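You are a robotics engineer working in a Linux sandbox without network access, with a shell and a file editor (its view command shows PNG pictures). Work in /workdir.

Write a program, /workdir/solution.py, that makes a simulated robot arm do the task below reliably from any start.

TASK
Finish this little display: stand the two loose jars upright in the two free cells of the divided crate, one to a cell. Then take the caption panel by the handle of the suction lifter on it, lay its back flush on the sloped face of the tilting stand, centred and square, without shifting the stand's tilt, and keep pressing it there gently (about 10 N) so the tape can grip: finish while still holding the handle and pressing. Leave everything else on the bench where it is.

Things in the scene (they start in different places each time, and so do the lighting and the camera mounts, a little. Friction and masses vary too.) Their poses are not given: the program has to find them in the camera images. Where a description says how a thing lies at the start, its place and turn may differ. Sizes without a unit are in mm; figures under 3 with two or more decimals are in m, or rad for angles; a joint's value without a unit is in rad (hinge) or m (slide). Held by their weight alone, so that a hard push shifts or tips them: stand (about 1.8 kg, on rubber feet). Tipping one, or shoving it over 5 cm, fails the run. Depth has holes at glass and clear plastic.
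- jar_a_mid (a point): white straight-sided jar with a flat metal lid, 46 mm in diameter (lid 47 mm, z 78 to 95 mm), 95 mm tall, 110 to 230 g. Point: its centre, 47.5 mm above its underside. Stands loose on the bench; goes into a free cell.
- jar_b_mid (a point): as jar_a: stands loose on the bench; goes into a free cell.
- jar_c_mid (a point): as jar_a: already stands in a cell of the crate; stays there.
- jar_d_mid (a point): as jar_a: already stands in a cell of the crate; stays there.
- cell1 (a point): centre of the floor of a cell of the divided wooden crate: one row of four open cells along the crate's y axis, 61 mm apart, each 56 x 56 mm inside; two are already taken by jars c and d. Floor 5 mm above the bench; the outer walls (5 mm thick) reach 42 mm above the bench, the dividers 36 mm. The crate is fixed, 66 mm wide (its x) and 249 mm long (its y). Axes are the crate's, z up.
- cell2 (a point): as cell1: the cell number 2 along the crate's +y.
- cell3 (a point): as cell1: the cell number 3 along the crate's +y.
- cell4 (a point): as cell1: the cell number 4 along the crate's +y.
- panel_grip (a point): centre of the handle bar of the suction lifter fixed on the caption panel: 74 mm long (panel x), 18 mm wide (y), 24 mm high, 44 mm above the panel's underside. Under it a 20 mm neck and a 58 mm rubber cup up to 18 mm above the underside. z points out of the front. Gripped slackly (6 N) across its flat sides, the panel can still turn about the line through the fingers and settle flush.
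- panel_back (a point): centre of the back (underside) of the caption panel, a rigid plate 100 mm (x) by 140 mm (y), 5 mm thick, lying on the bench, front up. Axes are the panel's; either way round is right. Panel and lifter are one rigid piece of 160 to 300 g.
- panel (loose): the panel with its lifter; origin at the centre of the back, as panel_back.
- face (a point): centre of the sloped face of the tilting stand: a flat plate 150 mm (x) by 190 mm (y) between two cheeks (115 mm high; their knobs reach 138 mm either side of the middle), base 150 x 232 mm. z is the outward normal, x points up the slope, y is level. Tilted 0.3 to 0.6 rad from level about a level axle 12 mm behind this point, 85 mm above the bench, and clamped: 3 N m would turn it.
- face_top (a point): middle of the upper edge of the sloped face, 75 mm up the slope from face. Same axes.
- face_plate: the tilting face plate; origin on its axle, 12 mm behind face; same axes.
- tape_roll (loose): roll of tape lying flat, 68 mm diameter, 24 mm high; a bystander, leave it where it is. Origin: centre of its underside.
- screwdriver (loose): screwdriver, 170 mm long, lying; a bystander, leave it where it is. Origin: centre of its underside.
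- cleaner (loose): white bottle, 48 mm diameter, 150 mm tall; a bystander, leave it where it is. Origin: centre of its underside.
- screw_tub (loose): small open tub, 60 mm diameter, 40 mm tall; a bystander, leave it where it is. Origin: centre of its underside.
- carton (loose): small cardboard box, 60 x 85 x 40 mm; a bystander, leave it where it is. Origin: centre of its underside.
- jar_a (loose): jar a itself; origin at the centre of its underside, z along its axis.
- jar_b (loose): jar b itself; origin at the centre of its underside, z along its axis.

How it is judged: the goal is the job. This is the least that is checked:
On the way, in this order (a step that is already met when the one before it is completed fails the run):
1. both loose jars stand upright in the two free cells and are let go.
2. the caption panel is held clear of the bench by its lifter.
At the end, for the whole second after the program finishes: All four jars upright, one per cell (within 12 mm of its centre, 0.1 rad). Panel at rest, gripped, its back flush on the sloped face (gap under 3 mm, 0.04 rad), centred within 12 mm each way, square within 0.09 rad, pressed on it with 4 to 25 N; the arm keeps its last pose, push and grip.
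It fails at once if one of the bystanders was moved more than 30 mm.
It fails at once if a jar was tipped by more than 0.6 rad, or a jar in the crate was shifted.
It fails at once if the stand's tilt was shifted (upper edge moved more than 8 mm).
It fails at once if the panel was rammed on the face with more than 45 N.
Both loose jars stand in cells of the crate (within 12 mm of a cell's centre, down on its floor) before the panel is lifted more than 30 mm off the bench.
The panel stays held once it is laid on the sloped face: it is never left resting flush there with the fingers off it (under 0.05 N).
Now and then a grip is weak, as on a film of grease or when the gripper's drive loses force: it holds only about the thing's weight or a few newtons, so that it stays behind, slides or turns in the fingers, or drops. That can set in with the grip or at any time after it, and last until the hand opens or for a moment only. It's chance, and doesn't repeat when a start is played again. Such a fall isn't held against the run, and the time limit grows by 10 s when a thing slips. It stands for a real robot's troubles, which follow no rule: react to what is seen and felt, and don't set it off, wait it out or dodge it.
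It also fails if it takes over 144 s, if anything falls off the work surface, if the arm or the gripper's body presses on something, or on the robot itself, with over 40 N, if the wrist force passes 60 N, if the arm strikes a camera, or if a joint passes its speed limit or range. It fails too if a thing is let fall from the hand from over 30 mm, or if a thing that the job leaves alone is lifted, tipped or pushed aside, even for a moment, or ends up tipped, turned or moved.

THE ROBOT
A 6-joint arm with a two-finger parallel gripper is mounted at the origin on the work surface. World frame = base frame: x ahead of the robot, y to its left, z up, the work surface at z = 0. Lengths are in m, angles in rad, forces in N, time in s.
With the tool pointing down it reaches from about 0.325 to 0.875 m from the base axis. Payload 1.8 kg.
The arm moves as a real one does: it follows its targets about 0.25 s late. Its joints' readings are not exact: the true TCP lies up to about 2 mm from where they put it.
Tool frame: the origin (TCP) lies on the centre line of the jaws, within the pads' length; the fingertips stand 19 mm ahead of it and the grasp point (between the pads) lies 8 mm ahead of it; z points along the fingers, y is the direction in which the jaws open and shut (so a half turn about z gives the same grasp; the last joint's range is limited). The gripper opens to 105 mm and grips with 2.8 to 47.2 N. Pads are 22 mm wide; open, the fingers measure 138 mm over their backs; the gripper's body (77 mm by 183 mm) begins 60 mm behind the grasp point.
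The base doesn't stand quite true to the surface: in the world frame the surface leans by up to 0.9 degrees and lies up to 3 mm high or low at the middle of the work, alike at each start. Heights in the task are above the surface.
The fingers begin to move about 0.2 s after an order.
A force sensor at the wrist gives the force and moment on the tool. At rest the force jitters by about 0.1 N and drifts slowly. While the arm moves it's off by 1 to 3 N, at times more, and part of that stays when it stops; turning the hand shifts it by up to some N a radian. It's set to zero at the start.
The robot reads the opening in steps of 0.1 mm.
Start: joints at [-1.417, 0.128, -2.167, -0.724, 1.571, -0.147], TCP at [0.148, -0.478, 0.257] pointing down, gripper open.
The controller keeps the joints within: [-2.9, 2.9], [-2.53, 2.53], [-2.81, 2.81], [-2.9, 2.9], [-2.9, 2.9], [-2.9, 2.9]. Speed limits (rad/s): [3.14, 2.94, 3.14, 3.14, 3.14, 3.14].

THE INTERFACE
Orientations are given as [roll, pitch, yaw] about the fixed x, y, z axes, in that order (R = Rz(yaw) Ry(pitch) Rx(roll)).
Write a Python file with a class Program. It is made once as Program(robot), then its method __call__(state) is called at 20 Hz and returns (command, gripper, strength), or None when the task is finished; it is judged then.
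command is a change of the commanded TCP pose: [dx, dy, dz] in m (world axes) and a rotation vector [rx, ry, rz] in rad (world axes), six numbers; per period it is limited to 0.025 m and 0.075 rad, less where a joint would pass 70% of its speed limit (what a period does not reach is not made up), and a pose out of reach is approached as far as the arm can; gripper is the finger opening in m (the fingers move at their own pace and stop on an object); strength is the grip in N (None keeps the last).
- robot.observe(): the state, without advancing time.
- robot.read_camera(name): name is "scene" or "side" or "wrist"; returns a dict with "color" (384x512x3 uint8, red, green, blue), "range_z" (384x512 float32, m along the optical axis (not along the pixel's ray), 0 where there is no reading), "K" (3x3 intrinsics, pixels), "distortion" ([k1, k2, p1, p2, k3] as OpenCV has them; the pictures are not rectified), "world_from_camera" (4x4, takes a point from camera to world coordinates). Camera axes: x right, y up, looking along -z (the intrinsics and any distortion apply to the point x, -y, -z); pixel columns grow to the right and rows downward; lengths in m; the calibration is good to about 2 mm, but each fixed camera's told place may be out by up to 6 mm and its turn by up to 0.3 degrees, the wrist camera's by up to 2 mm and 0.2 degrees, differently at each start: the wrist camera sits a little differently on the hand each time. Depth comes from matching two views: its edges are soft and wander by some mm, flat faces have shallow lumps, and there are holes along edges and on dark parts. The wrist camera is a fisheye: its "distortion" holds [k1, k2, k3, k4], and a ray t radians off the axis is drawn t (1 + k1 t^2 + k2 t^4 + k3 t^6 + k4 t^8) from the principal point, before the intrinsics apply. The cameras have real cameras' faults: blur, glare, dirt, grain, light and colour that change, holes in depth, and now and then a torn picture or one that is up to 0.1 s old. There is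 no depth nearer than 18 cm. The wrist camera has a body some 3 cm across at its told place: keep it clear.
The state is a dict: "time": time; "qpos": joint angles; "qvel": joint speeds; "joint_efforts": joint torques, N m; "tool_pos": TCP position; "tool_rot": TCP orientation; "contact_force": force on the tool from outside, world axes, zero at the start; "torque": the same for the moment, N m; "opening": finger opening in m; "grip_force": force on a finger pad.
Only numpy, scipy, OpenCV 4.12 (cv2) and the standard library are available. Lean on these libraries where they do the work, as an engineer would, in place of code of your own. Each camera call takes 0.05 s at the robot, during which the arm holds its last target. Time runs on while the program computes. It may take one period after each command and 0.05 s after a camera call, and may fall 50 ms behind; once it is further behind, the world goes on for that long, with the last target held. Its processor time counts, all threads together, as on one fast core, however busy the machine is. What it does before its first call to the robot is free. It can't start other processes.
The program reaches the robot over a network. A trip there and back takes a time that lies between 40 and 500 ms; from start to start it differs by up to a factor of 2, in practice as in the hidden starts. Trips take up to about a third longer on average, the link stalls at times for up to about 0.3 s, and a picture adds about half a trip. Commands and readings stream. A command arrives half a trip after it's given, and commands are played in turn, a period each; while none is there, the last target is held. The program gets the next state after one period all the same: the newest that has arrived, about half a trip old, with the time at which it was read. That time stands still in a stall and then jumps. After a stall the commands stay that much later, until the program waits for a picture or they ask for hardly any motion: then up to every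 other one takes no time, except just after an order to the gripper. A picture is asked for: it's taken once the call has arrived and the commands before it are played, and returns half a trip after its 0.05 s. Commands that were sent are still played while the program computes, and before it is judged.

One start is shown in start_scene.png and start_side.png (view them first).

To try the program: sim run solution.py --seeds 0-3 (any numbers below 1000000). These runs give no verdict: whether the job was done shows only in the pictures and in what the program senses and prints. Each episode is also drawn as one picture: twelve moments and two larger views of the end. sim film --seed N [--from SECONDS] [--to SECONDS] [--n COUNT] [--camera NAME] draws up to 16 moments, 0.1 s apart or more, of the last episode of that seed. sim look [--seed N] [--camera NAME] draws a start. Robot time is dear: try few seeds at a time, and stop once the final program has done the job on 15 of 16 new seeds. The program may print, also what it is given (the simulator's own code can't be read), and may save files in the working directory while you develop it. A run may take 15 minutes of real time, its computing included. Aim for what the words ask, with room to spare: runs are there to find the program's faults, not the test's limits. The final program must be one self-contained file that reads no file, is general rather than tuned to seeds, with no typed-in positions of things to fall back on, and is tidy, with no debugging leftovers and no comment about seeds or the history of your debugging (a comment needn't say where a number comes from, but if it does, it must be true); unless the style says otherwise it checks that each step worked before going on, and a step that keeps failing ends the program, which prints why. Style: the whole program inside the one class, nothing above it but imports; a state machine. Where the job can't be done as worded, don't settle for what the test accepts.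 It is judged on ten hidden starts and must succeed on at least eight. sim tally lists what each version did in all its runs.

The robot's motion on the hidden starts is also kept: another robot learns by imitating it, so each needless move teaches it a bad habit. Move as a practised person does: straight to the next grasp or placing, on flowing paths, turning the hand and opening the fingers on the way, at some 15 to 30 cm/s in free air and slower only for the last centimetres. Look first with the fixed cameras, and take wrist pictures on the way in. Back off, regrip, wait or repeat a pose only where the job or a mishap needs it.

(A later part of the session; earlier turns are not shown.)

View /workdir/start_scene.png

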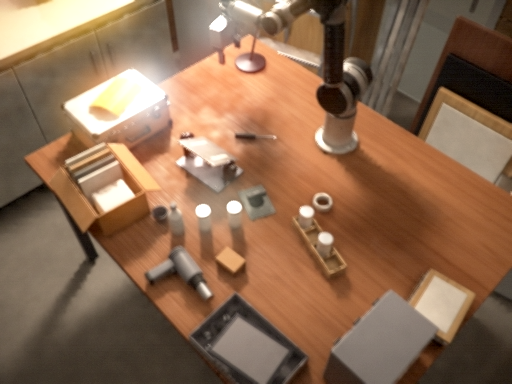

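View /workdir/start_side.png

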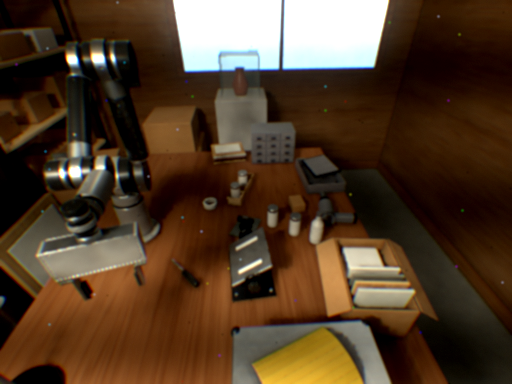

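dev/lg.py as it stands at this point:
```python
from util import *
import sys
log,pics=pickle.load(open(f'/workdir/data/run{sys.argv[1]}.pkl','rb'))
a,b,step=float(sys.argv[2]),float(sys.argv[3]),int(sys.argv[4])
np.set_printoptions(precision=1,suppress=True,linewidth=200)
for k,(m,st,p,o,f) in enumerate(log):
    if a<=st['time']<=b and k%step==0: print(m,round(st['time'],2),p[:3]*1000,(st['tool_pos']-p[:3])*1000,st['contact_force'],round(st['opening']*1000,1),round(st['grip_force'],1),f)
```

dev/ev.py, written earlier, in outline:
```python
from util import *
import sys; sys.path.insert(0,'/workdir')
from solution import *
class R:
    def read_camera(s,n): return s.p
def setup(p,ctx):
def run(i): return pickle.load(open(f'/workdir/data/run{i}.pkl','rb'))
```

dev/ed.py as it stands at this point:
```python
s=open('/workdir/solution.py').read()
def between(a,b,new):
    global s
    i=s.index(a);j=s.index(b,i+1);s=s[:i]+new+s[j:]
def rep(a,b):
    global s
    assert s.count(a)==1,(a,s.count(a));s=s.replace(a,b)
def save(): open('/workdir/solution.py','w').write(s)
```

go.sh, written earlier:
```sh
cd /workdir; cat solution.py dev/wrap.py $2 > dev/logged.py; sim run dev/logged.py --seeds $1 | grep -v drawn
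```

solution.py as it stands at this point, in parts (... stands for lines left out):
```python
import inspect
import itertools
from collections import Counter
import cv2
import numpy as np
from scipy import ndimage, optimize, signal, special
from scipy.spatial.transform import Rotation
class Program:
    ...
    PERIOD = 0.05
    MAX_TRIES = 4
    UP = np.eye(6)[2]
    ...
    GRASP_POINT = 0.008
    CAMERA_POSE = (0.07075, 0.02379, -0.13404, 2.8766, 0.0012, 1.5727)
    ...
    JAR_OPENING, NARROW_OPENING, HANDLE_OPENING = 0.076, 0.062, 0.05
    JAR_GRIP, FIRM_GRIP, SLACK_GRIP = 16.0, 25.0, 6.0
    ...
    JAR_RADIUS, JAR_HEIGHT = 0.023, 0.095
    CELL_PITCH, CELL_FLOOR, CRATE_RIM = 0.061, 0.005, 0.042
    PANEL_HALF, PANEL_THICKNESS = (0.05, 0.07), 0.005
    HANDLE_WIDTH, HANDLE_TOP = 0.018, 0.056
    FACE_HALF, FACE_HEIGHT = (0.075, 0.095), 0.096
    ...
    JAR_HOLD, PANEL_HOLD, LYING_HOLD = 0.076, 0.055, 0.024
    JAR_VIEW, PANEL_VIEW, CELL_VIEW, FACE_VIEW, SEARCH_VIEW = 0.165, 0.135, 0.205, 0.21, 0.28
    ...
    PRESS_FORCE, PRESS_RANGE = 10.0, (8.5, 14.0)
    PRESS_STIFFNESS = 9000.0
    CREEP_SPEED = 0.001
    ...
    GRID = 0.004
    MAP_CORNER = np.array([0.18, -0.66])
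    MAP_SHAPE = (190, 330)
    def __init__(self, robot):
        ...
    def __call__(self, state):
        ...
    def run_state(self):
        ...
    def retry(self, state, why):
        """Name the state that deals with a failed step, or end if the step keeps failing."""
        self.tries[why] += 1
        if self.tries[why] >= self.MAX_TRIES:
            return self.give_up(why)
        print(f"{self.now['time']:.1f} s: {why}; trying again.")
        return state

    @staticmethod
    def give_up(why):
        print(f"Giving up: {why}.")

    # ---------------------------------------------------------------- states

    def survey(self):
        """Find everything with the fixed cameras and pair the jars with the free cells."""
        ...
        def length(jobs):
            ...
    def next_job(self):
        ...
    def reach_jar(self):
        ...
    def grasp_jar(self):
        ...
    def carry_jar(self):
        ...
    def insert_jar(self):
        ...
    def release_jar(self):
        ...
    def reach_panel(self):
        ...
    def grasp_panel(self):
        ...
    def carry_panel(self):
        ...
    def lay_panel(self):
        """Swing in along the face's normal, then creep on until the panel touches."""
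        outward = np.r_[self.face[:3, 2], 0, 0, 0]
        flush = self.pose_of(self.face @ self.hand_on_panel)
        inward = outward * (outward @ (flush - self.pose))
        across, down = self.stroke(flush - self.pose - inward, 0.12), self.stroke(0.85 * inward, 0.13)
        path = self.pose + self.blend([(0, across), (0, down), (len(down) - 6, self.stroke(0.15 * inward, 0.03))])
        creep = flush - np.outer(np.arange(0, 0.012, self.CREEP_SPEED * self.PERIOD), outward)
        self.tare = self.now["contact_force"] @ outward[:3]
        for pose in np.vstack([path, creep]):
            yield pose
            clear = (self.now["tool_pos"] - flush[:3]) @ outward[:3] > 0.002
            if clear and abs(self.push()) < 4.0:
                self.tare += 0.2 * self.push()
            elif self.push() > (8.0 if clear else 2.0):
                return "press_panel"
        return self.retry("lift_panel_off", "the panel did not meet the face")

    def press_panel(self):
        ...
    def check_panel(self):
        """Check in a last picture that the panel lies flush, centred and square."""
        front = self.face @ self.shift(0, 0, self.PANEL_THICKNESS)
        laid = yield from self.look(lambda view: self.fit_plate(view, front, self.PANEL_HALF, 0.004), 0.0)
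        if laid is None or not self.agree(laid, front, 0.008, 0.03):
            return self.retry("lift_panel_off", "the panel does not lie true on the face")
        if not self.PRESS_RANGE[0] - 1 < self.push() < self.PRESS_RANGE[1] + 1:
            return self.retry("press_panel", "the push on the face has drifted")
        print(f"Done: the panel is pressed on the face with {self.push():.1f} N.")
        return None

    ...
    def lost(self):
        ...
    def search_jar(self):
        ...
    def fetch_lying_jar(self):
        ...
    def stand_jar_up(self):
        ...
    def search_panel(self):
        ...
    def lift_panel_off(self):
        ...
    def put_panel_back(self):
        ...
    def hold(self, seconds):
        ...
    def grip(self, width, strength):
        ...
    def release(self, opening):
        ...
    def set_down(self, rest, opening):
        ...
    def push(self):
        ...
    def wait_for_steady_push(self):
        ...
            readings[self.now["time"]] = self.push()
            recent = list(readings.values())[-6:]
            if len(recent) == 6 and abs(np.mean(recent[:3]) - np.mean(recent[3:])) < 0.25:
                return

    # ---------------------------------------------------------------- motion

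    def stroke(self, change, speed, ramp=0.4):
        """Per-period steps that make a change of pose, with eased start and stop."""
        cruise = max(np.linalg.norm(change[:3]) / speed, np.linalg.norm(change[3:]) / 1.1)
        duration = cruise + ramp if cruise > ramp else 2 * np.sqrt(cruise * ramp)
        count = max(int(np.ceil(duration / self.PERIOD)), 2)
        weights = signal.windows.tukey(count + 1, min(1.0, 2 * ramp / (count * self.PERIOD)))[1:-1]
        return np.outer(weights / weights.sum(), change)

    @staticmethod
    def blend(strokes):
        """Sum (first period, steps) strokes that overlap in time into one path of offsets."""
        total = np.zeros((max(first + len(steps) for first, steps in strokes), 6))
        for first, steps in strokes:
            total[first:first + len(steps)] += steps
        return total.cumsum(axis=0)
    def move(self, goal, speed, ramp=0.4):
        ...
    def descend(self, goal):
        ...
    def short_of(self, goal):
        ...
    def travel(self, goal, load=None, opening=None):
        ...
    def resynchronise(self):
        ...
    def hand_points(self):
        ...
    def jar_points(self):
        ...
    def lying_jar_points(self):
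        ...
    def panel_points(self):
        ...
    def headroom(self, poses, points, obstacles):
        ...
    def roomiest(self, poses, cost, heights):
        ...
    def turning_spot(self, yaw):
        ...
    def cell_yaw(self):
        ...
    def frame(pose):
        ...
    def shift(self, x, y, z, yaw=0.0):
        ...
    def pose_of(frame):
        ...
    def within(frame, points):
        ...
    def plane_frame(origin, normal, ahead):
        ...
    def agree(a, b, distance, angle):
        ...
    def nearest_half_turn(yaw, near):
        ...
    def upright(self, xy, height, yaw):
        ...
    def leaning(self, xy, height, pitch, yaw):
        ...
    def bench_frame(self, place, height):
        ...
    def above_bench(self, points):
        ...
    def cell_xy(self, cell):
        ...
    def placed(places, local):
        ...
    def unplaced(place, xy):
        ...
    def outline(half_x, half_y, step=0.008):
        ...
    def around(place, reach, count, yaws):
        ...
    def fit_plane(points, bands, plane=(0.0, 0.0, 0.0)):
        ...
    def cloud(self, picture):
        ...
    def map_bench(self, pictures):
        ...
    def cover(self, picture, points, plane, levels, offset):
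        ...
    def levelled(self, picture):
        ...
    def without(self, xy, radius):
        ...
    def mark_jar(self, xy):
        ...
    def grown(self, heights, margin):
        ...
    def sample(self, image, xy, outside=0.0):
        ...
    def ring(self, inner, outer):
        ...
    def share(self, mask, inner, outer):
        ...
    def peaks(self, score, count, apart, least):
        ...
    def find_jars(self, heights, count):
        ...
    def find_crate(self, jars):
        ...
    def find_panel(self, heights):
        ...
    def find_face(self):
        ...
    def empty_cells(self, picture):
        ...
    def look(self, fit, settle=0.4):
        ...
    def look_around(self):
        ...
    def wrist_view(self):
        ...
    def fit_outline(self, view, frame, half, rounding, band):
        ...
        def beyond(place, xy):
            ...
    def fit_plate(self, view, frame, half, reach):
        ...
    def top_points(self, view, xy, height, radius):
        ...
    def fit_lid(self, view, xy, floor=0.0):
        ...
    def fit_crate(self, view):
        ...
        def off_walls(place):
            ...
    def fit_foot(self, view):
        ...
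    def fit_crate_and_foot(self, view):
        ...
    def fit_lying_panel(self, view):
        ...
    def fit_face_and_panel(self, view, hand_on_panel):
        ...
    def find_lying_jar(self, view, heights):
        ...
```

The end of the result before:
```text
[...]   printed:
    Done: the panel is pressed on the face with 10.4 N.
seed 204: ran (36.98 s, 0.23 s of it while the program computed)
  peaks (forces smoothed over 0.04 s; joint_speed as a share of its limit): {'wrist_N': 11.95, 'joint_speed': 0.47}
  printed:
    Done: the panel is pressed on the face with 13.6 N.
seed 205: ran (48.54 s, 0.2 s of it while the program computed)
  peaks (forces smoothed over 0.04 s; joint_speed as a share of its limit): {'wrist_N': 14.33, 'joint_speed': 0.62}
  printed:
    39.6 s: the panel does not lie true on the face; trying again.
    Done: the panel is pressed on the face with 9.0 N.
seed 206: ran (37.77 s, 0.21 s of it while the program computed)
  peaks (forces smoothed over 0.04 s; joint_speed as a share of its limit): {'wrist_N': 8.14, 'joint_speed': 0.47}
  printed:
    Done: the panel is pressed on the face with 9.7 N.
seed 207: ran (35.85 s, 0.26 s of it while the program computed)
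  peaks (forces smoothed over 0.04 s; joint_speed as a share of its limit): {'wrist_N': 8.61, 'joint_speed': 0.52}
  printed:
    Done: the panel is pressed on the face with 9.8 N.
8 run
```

```bash
cd /workdir; sim film --seed 205 --from 31 --to 46 --n 16 --camera wrist; cp pics/$(ls -t pics | head -1) pics/f.png; bash dev/go.sh 205; cd dev; python3 lg.py 33 31 41 4
```

View /workdir/pics/f.png

```text
picture: /workdir/pics/part_2_205.png
seed 205: ran (53.25 s, 0.23 s of it while the program computed)
  peaks (forces smoothed over 0.04 s; joint_speed as a share of its limit): {'wrist_N': 12.45, 'joint_speed': 0.63}
  printed:
    31.1 s: the panel has shifted in the fingers, or the face is not seen; trying again.
    Done: the panel is pressed on the face with 10.1 N.
    run 33 survey@0.0 reach_jar@0.0 grasp_jar@5.1 carry_jar@6.8 insert_jar@10.4 release_jar@12.3 reach_jar@12.9 grasp_jar@16.1 carry_jar@17.7 insert_jar@20.3 release_jar@22.2 reach_panel@22.8 grasp_panel@26.6 carry_panel@28.2 put_panel_back@31.1 reach_panel@35.2 grasp_panel@36.9 carry_panel@38.5 lay_panel@41.4 press_panel@48.1 check_panel@51.2 None@51.7
    crate [ 7.7  4.7 49. ] | foot [-2.6 -0.7 78.6] hold 78.6 | crate [ 0.1 -1.  10.4] | foot [-1.7 -0.5 78.4] hold 78.4 | face [  0.5  -2.3  -2.3   2.4   8.9 -12.7] | carry_panel [ -8.9   1.3  -4.4  -1.8 124.1  -3.7] | face [  0.4  -2.1  -2.3   3.    9.  -10.9] | carry_panel [-4.6  1.2 -8.3 -1.3 13.6  1.3] | check_panel [-1.   0.5  0.6  1.  20.2 -0.8]
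    min grip share 0.80, max |q6| 2.24
1 run
put_panel_back 31.1 [ 350.1 -193.2  215.9] [ 0.2 -0.4  0.4] [ 0.3  0.8 -2.1] 17.9 25.0 25.0
put_panel_back 31.29 [ 352.8 -187.6  231.9] [ -2.5  -6.1 -15.8] [ 0.1  0.7 -2. ] 17.9 25.0 25.0
put_panel_back 31.49 [ 368.8 -153.6  235.2] [-18.6 -40.1 -19.1] [ 0.1  0.8 -2. ] 17.9 25.0 25.0
put_panel_back 31.7 [ 390.1 -108.4  235.2] [-42.7 -82.7 -20.4] [-0.1  1.1 -3.8] 17.9 25.0 25.0
put_panel_back 31.9 [411.5 -63.1 234.8] [ -58.7 -118.1   -7.5] [-0.6 -0.4 -1.5] 17.9 25.0 25.0
put_panel_back 32.1 [432.6 -18.3 220.6] [ -62.7 -129.1   10. ] [ 0.9  0.7 -2.2] 17.9 25.0 25.0
put_panel_back 32.3 [445.2   8.3 187.7] [ -54.3 -113.2   43.1] [ 1.   0.3 -2.7] 17.9 25.0 25.0
put_panel_back 32.5 [446.1  10.4 153.2] [-33.  -71.4  79.2] [ 0.7  1.9 -1.9] 17.9 25.0 25.0
put_panel_back 32.7 [446.1  10.4 120.3] [-14.4 -30.6  93.3] [-0.2  1.1 -1.1] 17.9 25.0 25.0
put_panel_back 32.9 [446.1  10.4 106. ] [-4.3 -9.7 75.8] [ 0.3  1.9 -1.7] 17.8 25.0 25.0
put_panel_back 33.1 [446.1  10.4 104.5] [ 1.3 -5.7 45.6] [-0.1  1.1 -2.3] 17.8 25.0 6.0
put_panel_back 33.3 [446.1  10.4  97. ] [ 0.4 -4.8 22.9] [ 0.5  1.1 -2.1] 17.9 6.0 6.0
put_panel_back 33.5 [446.1  10.4  87. ] [ 0.1 -4.  21.7] [ 0.2  1.1 -2.4] 17.9 6.0 6.0
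put_panel_back 33.69 [446.1  10.4  77. ] [ 1.  -1.7 29. ] [-0.   1.1 -2. ] 17.9 6.0 6.0
put_panel_back 33.9 [446.1  10.4  67. ] [ 0.4 -0.7 29.3] [-0.3  1.1 -2.1] 17.9 6.0 6.0
put_panel_back 34.09 [446.1  10.4  58.2] [ 0.1 -0.5 28. ] [ 0.2  0.8 -2.3] 17.9 6.0 6.0
put_panel_back 34.3 [446.1  10.4  55.7] [ 0.1 -0.5 20.2] [-0.4  1.6 -1.7] 17.9 6.0 6.0
put_panel_back 34.5 [446.1  10.4  55.7] [-0.3 -0.5 10.4] [ 0.2  0.9 -0.5] 17.9 6.0 6.0
put_panel_back 34.69 [446.1  10.4  55.7] [ 0.1 -0.5  4.6] [-0.3  1.6 11.8] 18.0 6.0 6.0
put_panel_back 34.9 [446.1  10.4  55.7] [ 0.1 -0.5  2.4] [ 0.3  0.2 11.7] 18.0 6.0 6.0
put_panel_back 35.09 [446.1  10.4  55.7] [ 0.1 -0.5  2.1] [-1.5  0.7 13.1] 18.0 6.0 6.0
reach_panel 35.3 [446.1  10.4  60.7] [-0.5 -0.4 -3.8] [-0.4  1.1 -0.1] 43.1 0.0 6.0
reach_panel 35.5 [446.1  10.4  90.7] [ -0.7  -0.4 -34.1] [-0.1  1.  -0.1] 49.9 0.0 6.0
reach_panel 35.7 [446.1  10.4 125.8] [ -2.   -0.2 -70.4] [-0.2  1.1  0.7] 50.0 0.0 6.0
reach_panel 35.9 [446.1  10.4 135.7] [ -3.   -0.1 -72.2] [ 0.5  1.3 -0. ] 50.0 0.0 6.0
reach_panel 36.09 [446.1  10.4 135.7] [ -1.8  -0.2 -41.8] [-0.6  0.6  0.5] 50.0 0.0 6.0
reach_panel 36.3 [446.1  10.4 135.7] [  0.1  -0.5 -10.1] [-0.7  0.3  0.4] 50.0 0.0 6.0
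grasp_panel 36.98 [444.5  10.1 132.1] [ 1.6 -0.1  4.2] [-0.2  1.2 -0.1] 50.0 0.0 6.0
grasp_panel 37.17 [444.5  10.1 109.8] [ 1.7 -0.2 26.7] [-0.2  1.2  0. ] 50.0 0.0 6.0
grasp_panel 37.38 [444.5  10.1  80.2] [ 1.7 -0.2 56.3] [-0.2  1.1 -0. ] 50.0 0.0 6.0
grasp_panel 37.58 [444.5  10.1  57.9] [ 5.6 -0.7 76.2] [-0.5  1.1  0.7] 50.0 0.0 6.0
grasp_panel 37.77 [444.5  10.1  54.3] [ 5.1 -0.6 56.1] [-0.8  1.3  0. ] 50.0 0.0 25.0
grasp_panel 38.44 [444.5  10.1  54.3] [ 1.4 -0.1  2.9] [-0.3  1.1  0.2] 21.6 0.0 25.0
carry_panel 38.64 [444.5  10.1  63.7] [ 1.5 -0.2 -6.7] [-2.6  1.5  9.2] 17.9 25.0 25.0
carry_panel 38.84 [444.5  10.1  96.9] [  1.5  -0.2 -39.8] [-2.8  1.5  9.3] 17.9 25.0 25.0
carry_panel 39.04 [444.5  10.1 134.7] [  1.5  -0.2 -77.6] [0.5 1.  0.1] 17.9 25.0 25.0
carry_panel 39.24 [443.5   8.  172.6] [  -0.7    2.4 -104.5] [-0.6  0.7 -3.1] 17.9 25.0 25.0
carry_panel 39.44 [431.2 -18.6 205.8] [  10.6   29.1 -105. ] [ 0.1 -0.2 -1.1] 17.9 25.0 25.0
carry_panel 39.64 [410.4 -63.3 215.2] [ 29.8  74.  -78.5] [-0.7 -0.  -2.7] 17.9 25.0 25.0
carry_panel 39.84 [ 389.5 -108.5  215.2] [ 47.5 113.  -41.1] [-0.7  2.8 -1.7] 17.9 25.0 25.0
carry_panel 40.04 [ 368.5 -153.7  215.2] [ 60.  126.8  -8.8] [ 1.7  1.1 -1.1] 17.9 25.0 25.0
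carry_panel 40.24 [ 352.7 -187.6  215.2] [ 54.9 118.5  -2.6] [ 0.8  1.7 -2. ] 17.9 25.0 25.0
carry_panel 40.43 [ 350.1 -193.2  215.2] [38.4 80.9  0.9] [ 0.4  1.4 -2.8] 17.9 25.0 25.0
carry_panel 40.64 [ 350.1 -193.2  215.2] [17.9 35.8  1.6] [ 0.5  0.8 -2.9] 17.8 25.0 25.0
carry_panel 40.84 [ 350.1 -193.2  215.2] [ 4.6  9.9 -0. ] [-0.7  0.2 -2.5] 17.8 25.0 25.0
```

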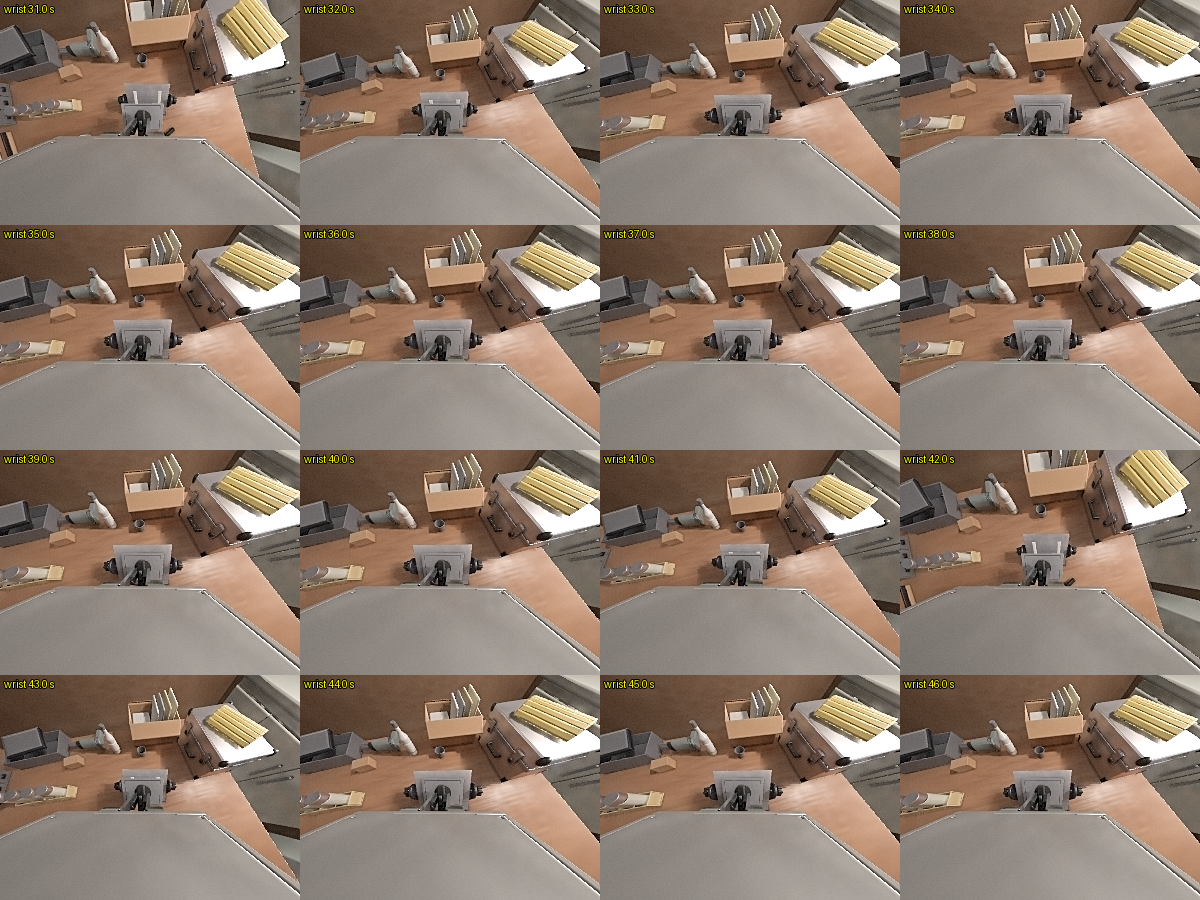

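```bash
cd /workdir/dev; python3 lg.py 33 26.5 31.2 3; python3 lg.py 33 41.2 52 5; cat > v11.py <<'E'
from ev import *
log,pics=run(33);ims=[]
for n,m,t,p,c in pics:
    if m in('carry_panel','check_panel'):
        P=setup(p,c);v=P.wrist_view();W=P.cloud(p);L=P.within(v['hand'],W)
        h=cv2.applyColorMap(np.clip((np.nan_to_num(L[...,2])-.04)/.03*255,0,255).astype('u1'),cv2.COLORMAP_TURBO);h[p['range_z']==0]=0
        ims.append(np.hstack([cv2.resize(x[110:290,130:350],None,fx=3,fy=3,interpolation=0) for x in(p['color'][...,::-1],h)]))
cv2.imwrite('/workdir/pics/w.png',np.vstack(ims))
E
python3 v11.py
```

View /workdir/pics/w.png

```text
grasp_panel 26.62 [444.   17.4 133.5] [-0.   0.3  1.7] [-0.1  1.1  0.1] 50.0 0.0 16.0
grasp_panel 26.76 [445.9  11.  125.9] [-2.   6.5  9. ] [-0.2  1.1  0.2] 50.0 0.0 16.0
grasp_panel 26.91 [446.1  10.4 105.9] [-2.2  7.  28.8] [-0.3  1.2  0.1] 50.0 0.0 16.0
grasp_panel 27.07 [446.1  10.4  82.1] [-2.1  6.8 52.5] [-0.3  1.2  0.2] 50.0 0.0 16.0
grasp_panel 27.22 [446.1  10.4  62.2] [-0.9  3.8 70.3] [0.1 1.1 1. ] 50.0 0.0 16.0
grasp_panel 27.37 [446.1  10.4  54.6] [ 1.2  0.4 67. ] [0.3 0.2 0.7] 50.0 0.0 16.0
grasp_panel 27.52 [446.1  10.4  54.3] [ 1.3 -0.6 46.8] [-1.   0.7  0.4] 50.0 0.0 25.0
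grasp_panel 28.12 [446.1  10.4  54.3] [-0.2 -0.7  2. ] [-0.1  0.8  0.2] 23.2 0.0 25.0
carry_panel 28.28 [446.1  10.4  59. ] [ 0.1 -0.8 -2.6] [-2.1  1.1  6. ] 17.9 25.0 25.0
carry_panel 28.43 [446.1  10.4  78.3] [  0.2  -0.8 -22. ] [-2.5  1.2  7.9] 17.9 25.0 25.0
carry_panel 28.58 [446.1  10.4 106.3] [  0.2  -0.8 -50.1] [0.1 1.  2.9] 17.9 25.0 25.0
carry_panel 28.73 [446.1  10.4 134.7] [  0.1  -0.8 -78.5] [0.4 0.7 2.2] 17.9 25.0 25.0
carry_panel 28.88 [445.9  10.  163.1] [  -1.7   -0.1 -101.3] [-0.5  1.  -3.4] 17.9 25.0 25.0
carry_panel 29.03 [440.8  -0.8 191.1] [   4.3   10.6 -107.6] [ 0.   2.7 -2.5] 17.9 25.0 25.0
carry_panel 29.18 [427.5 -29.2 210.5] [  15.4   39.3 -101.2] [-1.2  1.6 -3. ] 17.9 25.0 25.0
carry_panel 29.33 [411.5 -63.1 215.2] [ 31.7  73.2 -77.9] [-0.6  1.3 -2.2] 17.9 25.0 25.0
carry_panel 29.48 [395.5 -97.1 215.2] [ 46.  103.2 -49.7] [ 0.6  2.8 -2.7] 17.9 25.0 25.0
carry_panel 29.63 [ 379.5 -131.   215.2] [ 58.8 120.1 -20.5] [ 0.   1.4 -1.2] 17.9 25.0 25.0
carry_panel 29.78 [ 363.7 -164.5  215.2] [ 61.  125.5  -5.9] [-1.4  0.7 -4.4] 17.9 25.0 25.0
carry_panel 29.93 [ 352.8 -187.6  215.2] [ 56.6 116.   -1.7] [ 0.5  1.6 -2. ] 17.9 25.0 25.0
carry_panel 30.07 [ 350.1 -193.2  215.2] [44.5 89.8  0.1] [-0.3  0.5 -2.7] 17.9 25.0 25.0
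carry_panel 30.23 [ 350.1 -193.2  215.2] [28.5 53.8  2.9] [ 0.3  0.  -2.4] 17.9 25.0 25.0
carry_panel 30.38 [ 350.1 -193.2  215.2] [14.6 25.6  1.9] [-0.8  0.6 -1.9] 17.9 25.0 25.0
carry_panel 30.53 [ 350.1 -193.2  215.2] [4.7 7.2 0.6] [-0.6  0.1 -2.3] 17.9 25.0 25.0
put_panel_back 31.15 [ 350.1 -193.2  218.4] [ 0.2 -0.4 -2.2] [ 0.2  0.7 -2.2] 17.9 25.0 25.0
lay_panel 41.45 [ 351.  -193.9  214.4] [-0.7  0.3  1.7] [ 0.2  1.  -2. ] 17.8 25.0 25.0
lay_panel 41.71 [ 365.3 -204.8  200.6] [-15.1  11.   15.5] [ 0.1  0.9 -1.9] 17.8 25.0 25.0
lay_panel 41.96 [ 384.8 -215.2  177.3] [-33.   20.5  40.5] [-0.6  0.8 -2. ] 17.8 25.0 25.0
lay_panel 42.2 [ 397.  -218.2  159. ] [-34.7  15.5  52.9] [-0.2  1.7 -2. ] 17.8 25.0 25.0
lay_panel 42.46 [ 401.2 -219.2  152.6] [-26.3   9.5  30.9] [-0.5  0.9 -2.7] 17.8 25.0 25.0
lay_panel 42.71 [ 403.9 -219.9  148.6] [-18.5   2.7  16.6] [-0.9  0.6 -2. ] 17.8 25.0 25.0
lay_panel 42.95 [ 404.1 -219.9  148.3] [-9.4  1.9 11.5] [ 0.   0.6 -1.4] 17.8 25.0 25.0
lay_panel 43.21 [ 404.2 -219.9  148.1] [-4.6  2.3  6.6] [-0.2  0.6 -1.8] 17.8 25.0 25.0
lay_panel 43.45 [ 404.4 -220.   147.9] [-3.7  2.   5.5] [-0.2  0.8 -1.7] 17.8 25.0 25.0
lay_panel 43.71 [ 404.5 -220.   147.6] [-3.7  1.9  5.3] [-0.3  0.8 -1.8] 17.8 25.0 25.0
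lay_panel 43.96 [ 404.6 -220.   147.4] [-3.7  1.9  5.2] [-0.3  0.9 -1.9] 17.8 25.0 25.0
lay_panel 44.2 [ 404.8 -220.1  147.2] [-3.7  1.9  5.2] [-0.2  0.8 -1.8] 17.8 25.0 25.0
lay_panel 44.46 [ 404.9 -220.1  147. ] [-3.7  1.9  5.2] [-0.3  0.8 -2. ] 17.8 25.0 25.0
lay_panel 44.71 [ 405.  -220.1  146.8] [-3.7  1.9  5.2] [-0.3  0.7 -2. ] 17.8 25.0 25.0
lay_panel 44.95 [ 405.2 -220.2  146.6] [-3.7  1.9  5.2] [-0.2  1.  -2. ] 17.8 25.0 25.0
lay_panel 45.21 [ 405.3 -220.2  146.4] [-3.7  1.9  5.2] [-0.4  0.8 -1.9] 17.8 25.0 25.0
lay_panel 45.46 [ 405.5 -220.2  146.2] [-3.7  1.9  5.2] [-0.3  0.7 -1.9] 17.8 25.0 25.0
lay_panel 45.71 [ 405.6 -220.3  146. ] [-3.7  1.9  5.2] [-0.3  0.9 -2.1] 17.8 25.0 25.0
lay_panel 45.96 [ 405.7 -220.3  145.8] [-3.7  1.9  5.2] [-0.3  0.8 -2. ] 17.8 25.0 25.0
lay_panel 46.21 [ 405.9 -220.3  145.6] [-3.7  1.9  5.2] [-0.3  0.7 -2. ] 17.8 25.0 25.0
lay_panel 46.45 [ 406.  -220.4  145.4] [-3.7  1.9  5.2] [-0.3  0.9 -1.9] 17.8 25.0 25.0
lay_panel 46.7 [ 406.1 -220.4  145.2] [-3.7  1.9  5.2] [-0.4  0.8 -2. ] 17.8 25.0 25.0
lay_panel 46.96 [ 406.3 -220.4  145. ] [-3.7  1.9  5.2] [-0.3  0.8 -1.9] 17.8 25.0 25.0
lay_panel 47.21 [ 406.4 -220.5  144.8] [-3.7  1.9  5.2] [-0.3  0.9 -2. ] 17.8 25.0 25.0
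lay_panel 47.46 [ 406.6 -220.5  144.5] [-3.7  1.9  5.2] [-0.3  0.9 -1.9] 17.8 25.0 25.0
lay_panel 47.71 [ 406.7 -220.5  144.3] [-3.7  1.9  5.2] [-0.4  1.  -1.8] 17.8 25.0 25.0
lay_panel 47.95 [ 406.8 -220.6  144.1] [-3.7  1.9  5.3] [-0.9  1.1 -1.2] 17.8 25.0 25.0
press_panel 48.21 [ 406.9 -220.6  144. ] [-3.6  1.8  5.3] [-2.3  1.5  0.1] 17.8 25.0 25.0
press_panel 48.46 [ 406.9 -220.6  144. ] [-3.5  1.8  5.1] [-3.8  1.9  1.8] 17.8 25.0 25.0
press_panel 48.71 [ 406.9 -220.6  144. ] [-3.4  1.8  5. ] [-4.9  2.1  3. ] 17.8 25.0 25.0
press_panel 48.95 [ 406.9 -220.6  144. ] [-3.4  1.7  5. ] [-5.4  2.3  3.3] 17.8 25.0 25.0
press_panel 49.21 [ 407.  -220.6  143.8] [-3.5  1.8  5.2] [-5.5  2.3  3.4] 17.8 25.0 25.0
press_panel 49.45 [ 407.  -220.6  143.8] [-3.5  1.8  5.2] [-5.3  2.2  3.4] 17.8 25.0 25.0
press_panel 49.71 [ 407.  -220.6  143.8] [-3.5  1.8  5.2] [-5.4  2.3  3.4] 17.8 25.0 25.0
press_panel 49.96 [ 407.  -220.6  143.8] [-3.5  1.8  5.2] [-5.4  2.4  3.3] 17.8 25.0 25.0
press_panel 50.2 [ 407.2 -220.7  143.6] [-3.7  1.8  5.5] [-5.3  2.2  3.3] 17.8 25.0 25.0
press_panel 50.46 [ 407.2 -220.7  143.6] [-3.7  1.8  5.5] [-5.4  2.3  3.5] 17.8 25.0 25.0
press_panel 50.71 [ 407.2 -220.7  143.6] [-3.7  1.9  5.3] [-7.2  2.5  5.1] 17.8 25.0 25.0
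press_panel 50.96 [ 407.2 -220.7  143.6] [-3.5  1.7  5. ] [-7.   3.   5.3] 17.8 25.0 25.0
None 51.67 [ 403.7 -219.   148.6] [ 0. -0.  0.] [-7.1  3.1  5.4] 17.8 25.0 25.0
```

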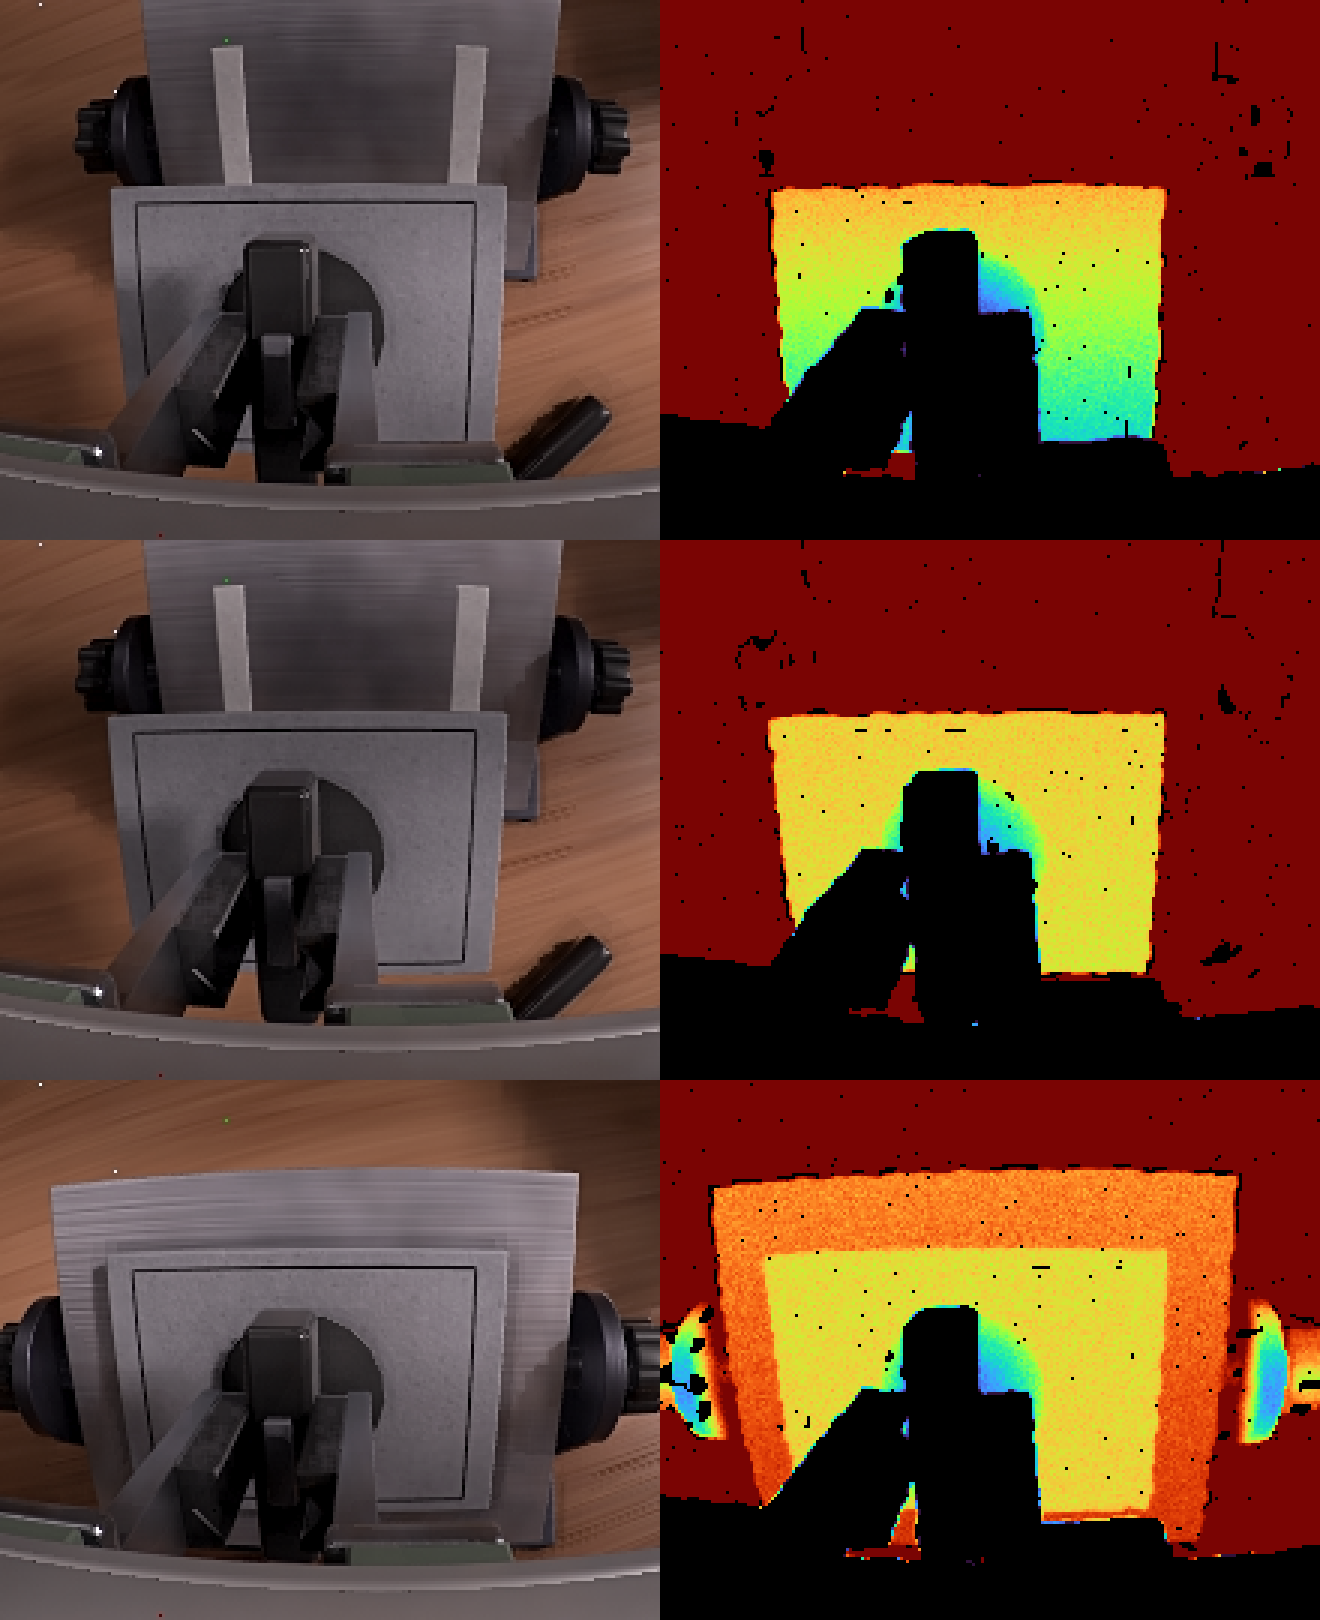

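```bash
cd /workdir/dev; cat > ev12.py <<'E'
from ev import *
M={}
for i in [15,17,23,*range(25,34)]:
    log,_=run(i);m={}
    for k,l in enumerate(log):
        mode=log[max(k-10,0)][0];m[mode]=max(m.get(mode,0),np.abs(l[1]['qvel']/[3.14,2.94,3.14,3.14,3.14,3.14]).max())
    for k,v in m.items(): M.setdefault(k,[]).append(int(v*100))
for k,v in M.items(): print(k,v)
print([(l[0],round(l[1]['time'],2),l[1]['grip_force']) for l in run(33)[0] if l[0] in('carry_panel','lay_panel','carry_jar','insert_jar') and l[1]['grip_force']<.9*l[4]])
E
python3 ev12.py
```

```text
survey [0, 0, 0, 0, 0, 0, 0, 0, 0, 0, 0, 0]
reach_jar [27, 19, 29, 35, 23, 22, 22, 21, 35, 21, 30, 23]
grasp_jar [10, 12, 16, 26, 12, 14, 10, 10, 11, 12, 15, 11]
carry_jar [28, 20, 31, 37, 18, 21, 14, 16, 28, 19, 33, 18]
insert_jar [13, 12, 11, 12, 11, 12, 13, 11, 13, 17, 12, 13]
release_jar [0, 0, 0, 0, 0, 0, 0, 0, 0, 0, 0, 0]
reach_panel [28, 44, 23, 23, 51, 25, 41, 21, 22, 48, 36, 41]
grasp_panel [19, 12, 13, 13, 11, 14, 18, 13, 22, 16, 13, 20]
carry_panel [27, 24, 20, 21, 25, 22, 27, 19, 23, 24, 28, 27]
lay_panel [51, 23, 20, 33, 40, 41, 45, 41, 25, 26, 33, 62]
press_panel [0, 0, 0, 0, 0, 0, 0, 0, 0, 0, 0, 0]
search_jar [13, 12, 17]
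fetch_lying_jar [25, 33]
stand_jar_up [34, 45]
put_panel_back [19, 24]
search_panel [22, 14]
[('carry_panel', 40.49, 20.090746879577637)]
```

```bash
cd /workdir/dev; python3 - <<'E'
from ed import *
rep('def stroke(self, change, speed, ramp=0.4):','def stroke(self, change, speed, ramp=0.4, turn_rate=1.1):')
rep('np.linalg.norm(change[3:]) / 1.1)','np.linalg.norm(change[3:]) / turn_rate)')
rep('''        across, down = self.stroke(flush - self.pose - inward, 0.12), self.stroke(0.85 * inward, 0.13)
''','''        # Tilting this near the base works the wrist hard: any faster and the controller cuts the move short.
        across = self.stroke(flush - self.pose - inward, 0.09, turn_rate=0.4)
        down = self.stroke(0.85 * inward, 0.09)
''')
rep('''        if laid is None or not self.agree(laid, front, 0.008, 0.03):
''','''        if laid is None or not self.agree(laid, front, 0.008, 0.04) or self.wedge(laid, front) > 0.002:
''')
rep('''    @staticmethod
    def nearest_half_turn''','''    def wedge(self, panel, face):
        """The gap under one corner of the panel when the opposite one touches the face."""
        return 2 * np.abs(face[:3, 2] @ panel[:3, :2]) @ self.PANEL_HALF

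    @staticmethod
    def nearest_half_turn''')
save()
E
cd ..; bash dev/go.sh 205; sim run solution.py --seeds 300-307 | grep -v drawn
```

```text
seed 205: ran (37.57 s, 0.24 s of it while the program computed)
  peaks (forces smoothed over 0.04 s; joint_speed as a share of its limit): {'wrist_N': 8.23, 'joint_speed': 0.44}
  printed:
    Done: the panel is pressed on the face with 9.7 N.
    run 34 survey@0.0 reach_jar@0.0 grasp_jar@5.2 carry_jar@6.8 insert_jar@10.4 release_jar@12.3 reach_jar@12.9 grasp_jar@16.1 carry_jar@17.7 insert_jar@20.3 release_jar@22.3 reach_panel@22.8 grasp_panel@26.6 carry_panel@28.2 lay_panel@31.1 press_panel@34.6 check_panel@35.5 None@36.0
    crate [ 7.6  4.5 49. ] | foot [-2.5 -0.6 78.6] hold 78.6 | crate [ 0.6 -1.1  5.4] | foot [-2.  -0.5 78.4] hold 78.4 | face [  0.5  -2.1  -2.2   2.5   9.2 -12.8] | carry_panel [-0.3  1.3 -2.8 -0.2 -8.3  6.5] | check_panel [ 1.6 -0.9 -0.4  1.3  0.8 -3.2]
    min grip share 1.00, max |q6| 2.24
1 run
seed 300: ran (37.19 s, 0.23 s of it while the program computed)
  peaks (forces smoothed over 0.04 s; joint_speed as a share of its limit): {'wrist_N': 7.88, 'joint_speed': 0.45}
  printed:
    Done: the panel is pressed on the face with 10.2 N.
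seed 301: ran (38.94 s, 0.26 s of it while the program computed)
  peaks (forces smoothed over 0.04 s; joint_speed as a share of its limit): {'wrist_N': 8.18, 'joint_speed': 0.27}
  printed:
    Done: the panel is pressed on the face with 10.0 N.
seed 302: ran (42.48 s, 0.23 s of it while the program computed)
  peaks (forces smoothed over 0.04 s; joint_speed as a share of its limit): {'wrist_N': 9.37, 'joint_speed': 0.37}
  printed:
    Done: the panel is pressed on the face with 11.1 N.
seed 303: ran (40.54 s, 0.23 s of it while the program computed)
  peaks (forces smoothed over 0.04 s; joint_speed as a share of its limit): {'wrist_N': 8.91, 'joint_speed': 0.29}
  printed:
    Done: the panel is pressed on the face with 10.7 N.
seed 304: ran (37.43 s, 0.19 s of it while the program computed)
  peaks (forces smoothed over 0.04 s; joint_speed as a share of its limit): {'wrist_N': 9.21, 'joint_speed': 0.49}
  printed:
    Done: the panel is pressed on the face with 10.7 N.
seed 305: ran (39.55 s, 0.28 s of it while the program computed)
  peaks (forces smoothed over 0.04 s; joint_speed as a share of its limit): {'wrist_N': 9.73, 'joint_speed': 0.4}
  printed:
    Done: the panel is pressed on the face with 10.7 N.
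seed 306: ran (41.29 s, 0.26 s of it while the program computed)
  peaks (forces smoothed over 0.04 s; joint_speed as a share of its limit): {'wrist_N': 9.35, 'joint_speed': 0.29}
  printed:
    Done: the panel is pressed on the face with 10.6 N.
seed 307: ran (38.66 s, 0.23 s of it while the program computed)
  peaks (forces smoothed over 0.04 s; joint_speed as a share of its limit): {'wrist_N': 8.35, 'joint_speed': 0.52}
  printed:
    Done: the panel is pressed on the face with 9.9 N.
8 run
```

```bash
cd /workdir; sim run solution.py --seeds 308-315 | grep -v drawn; python3 - <<'E'
import cv2,glob,numpy as np
T=[]
for s in range(300,316):
    im=cv2.imread(sorted(glob.glob(f'pics/film_*_{s}.png'))[-1])
    t=np.hstack([im[0:225,0:300][40:210,20:260],im[450:675,900:1200][40:210,20:260],im[675+130:675+300,170:410],cv2.resize(im[675+130:675+400,780:1110],(208,170))]);cv2.putText(t,str(s),(2,165),0,.6,(0,255,255),2);T.append(t)
cv2.imwrite('pics/w.png',np.vstack([np.hstack(T[k:k+2]) for k in range(0,16,2)]))
E
sim tally | tail -8
```

View /workdir/pics/w.png

```text
seed 308: ran (42.81 s, 0.28 s of it while the program computed)
  peaks (forces smoothed over 0.04 s; joint_speed as a share of its limit): {'wrist_N': 9.68, 'joint_speed': 0.27}
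  printed:
    Done: the panel is pressed on the face with 10.8 N.
seed 309: ran (36.93 s, 0.28 s of it while the program computed)
  peaks (forces smoothed over 0.04 s; joint_speed as a share of its limit): {'wrist_N': 8.55, 'joint_speed': 0.49}
  printed:
    Done: the panel is pressed on the face with 10.1 N.
seed 310: ran (36.67 s, 0.26 s of it while the program computed)
  peaks (forces smoothed over 0.04 s; joint_speed as a share of its limit): {'wrist_N': 7.55, 'joint_speed': 0.46}
  printed:
    Done: the panel is pressed on the face with 9.7 N.
seed 311: ran (38.85 s, 0.25 s of it while the program computed)
  peaks (forces smoothed over 0.04 s; joint_speed as a share of its limit): {'wrist_N': 8.9, 'joint_speed': 0.43}
  printed:
    Done: the panel is pressed on the face with 10.2 N.
seed 312: ran (41.42 s, 0.23 s of it while the program computed)
  peaks (forces smoothed over 0.04 s; joint_speed as a share of its limit): {'wrist_N': 8.51, 'joint_speed': 0.28}
  printed:
    Done: the panel is pressed on the face with 10.1 N.
seed 313: ran (36.0 s, 0.25 s of it while the program computed)
  peaks (forces smoothed over 0.04 s; joint_speed as a share of its limit): {'wrist_N': 25.08, 'joint_speed': 0.41}
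  printed:
    Done: the panel is pressed on the face with 9.6 N.
seed 314: ran (41.38 s, 0.24 s of it while the program computed)
  peaks (forces smoothed over 0.04 s; joint_speed as a share of its limit): {'wrist_N': 8.73, 'joint_speed': 0.27}
  printed:
    Done: the panel is pressed on the face with 10.1 N.
seed 315: ran (41.88 s, 0.27 s of it while the program computed)
  peaks (forces smoothed over 0.04 s; joint_speed as a share of its limit): {'wrist_N': 8.74, 'joint_speed': 0.41}
  printed:
    32.6 s: the panel does not lie true on the face; trying again.
    Done: the panel is pressed on the face with 10.0 N.
8 run
version 17, dev/logged.py: 1 runs, on seeds 25; peak wrist force 35 N, highest fall 7 mm, largest shift of a thing to be left alone 0 mm
version 18, dev/logged.py: 1 runs, on seeds 26; peak wrist force 8 N, highest fall 38 mm, largest shift of a thing to be left alone 0 mm
version 19, solution.py: 8 runs, on seeds 100-107; peak wrist force 10 N, highest fall 0 mm, largest shift of a thing to be left alone 0 mm
version 20, dev/logged.py: 1 runs, on seeds 103; peak wrist force 9 N, highest fall 0 mm, largest shift of a thing to be left alone 0 mm
version 21, solution.py: 8 runs, on seeds 200-207; peak wrist force 14 N, highest fall 0 mm, largest shift of a thing to be left alone 0 mm
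version 22, dev/logged.py: 1 runs, on seeds 205; peak wrist force 12 N, highest fall 0 mm, largest shift of a thing to be left alone 0 mm
version 23, dev/logged.py: 1 runs, on seeds 205; peak wrist force 8 N, highest fall 0 mm, largest shift of a thing to be left alone 0 mm
version 24, solution.py as it stands: 16 runs, on seeds 300-315; peak wrist force 25 N, highest fall 15 mm, largest shift of a thing to be left alone 0 mm
```

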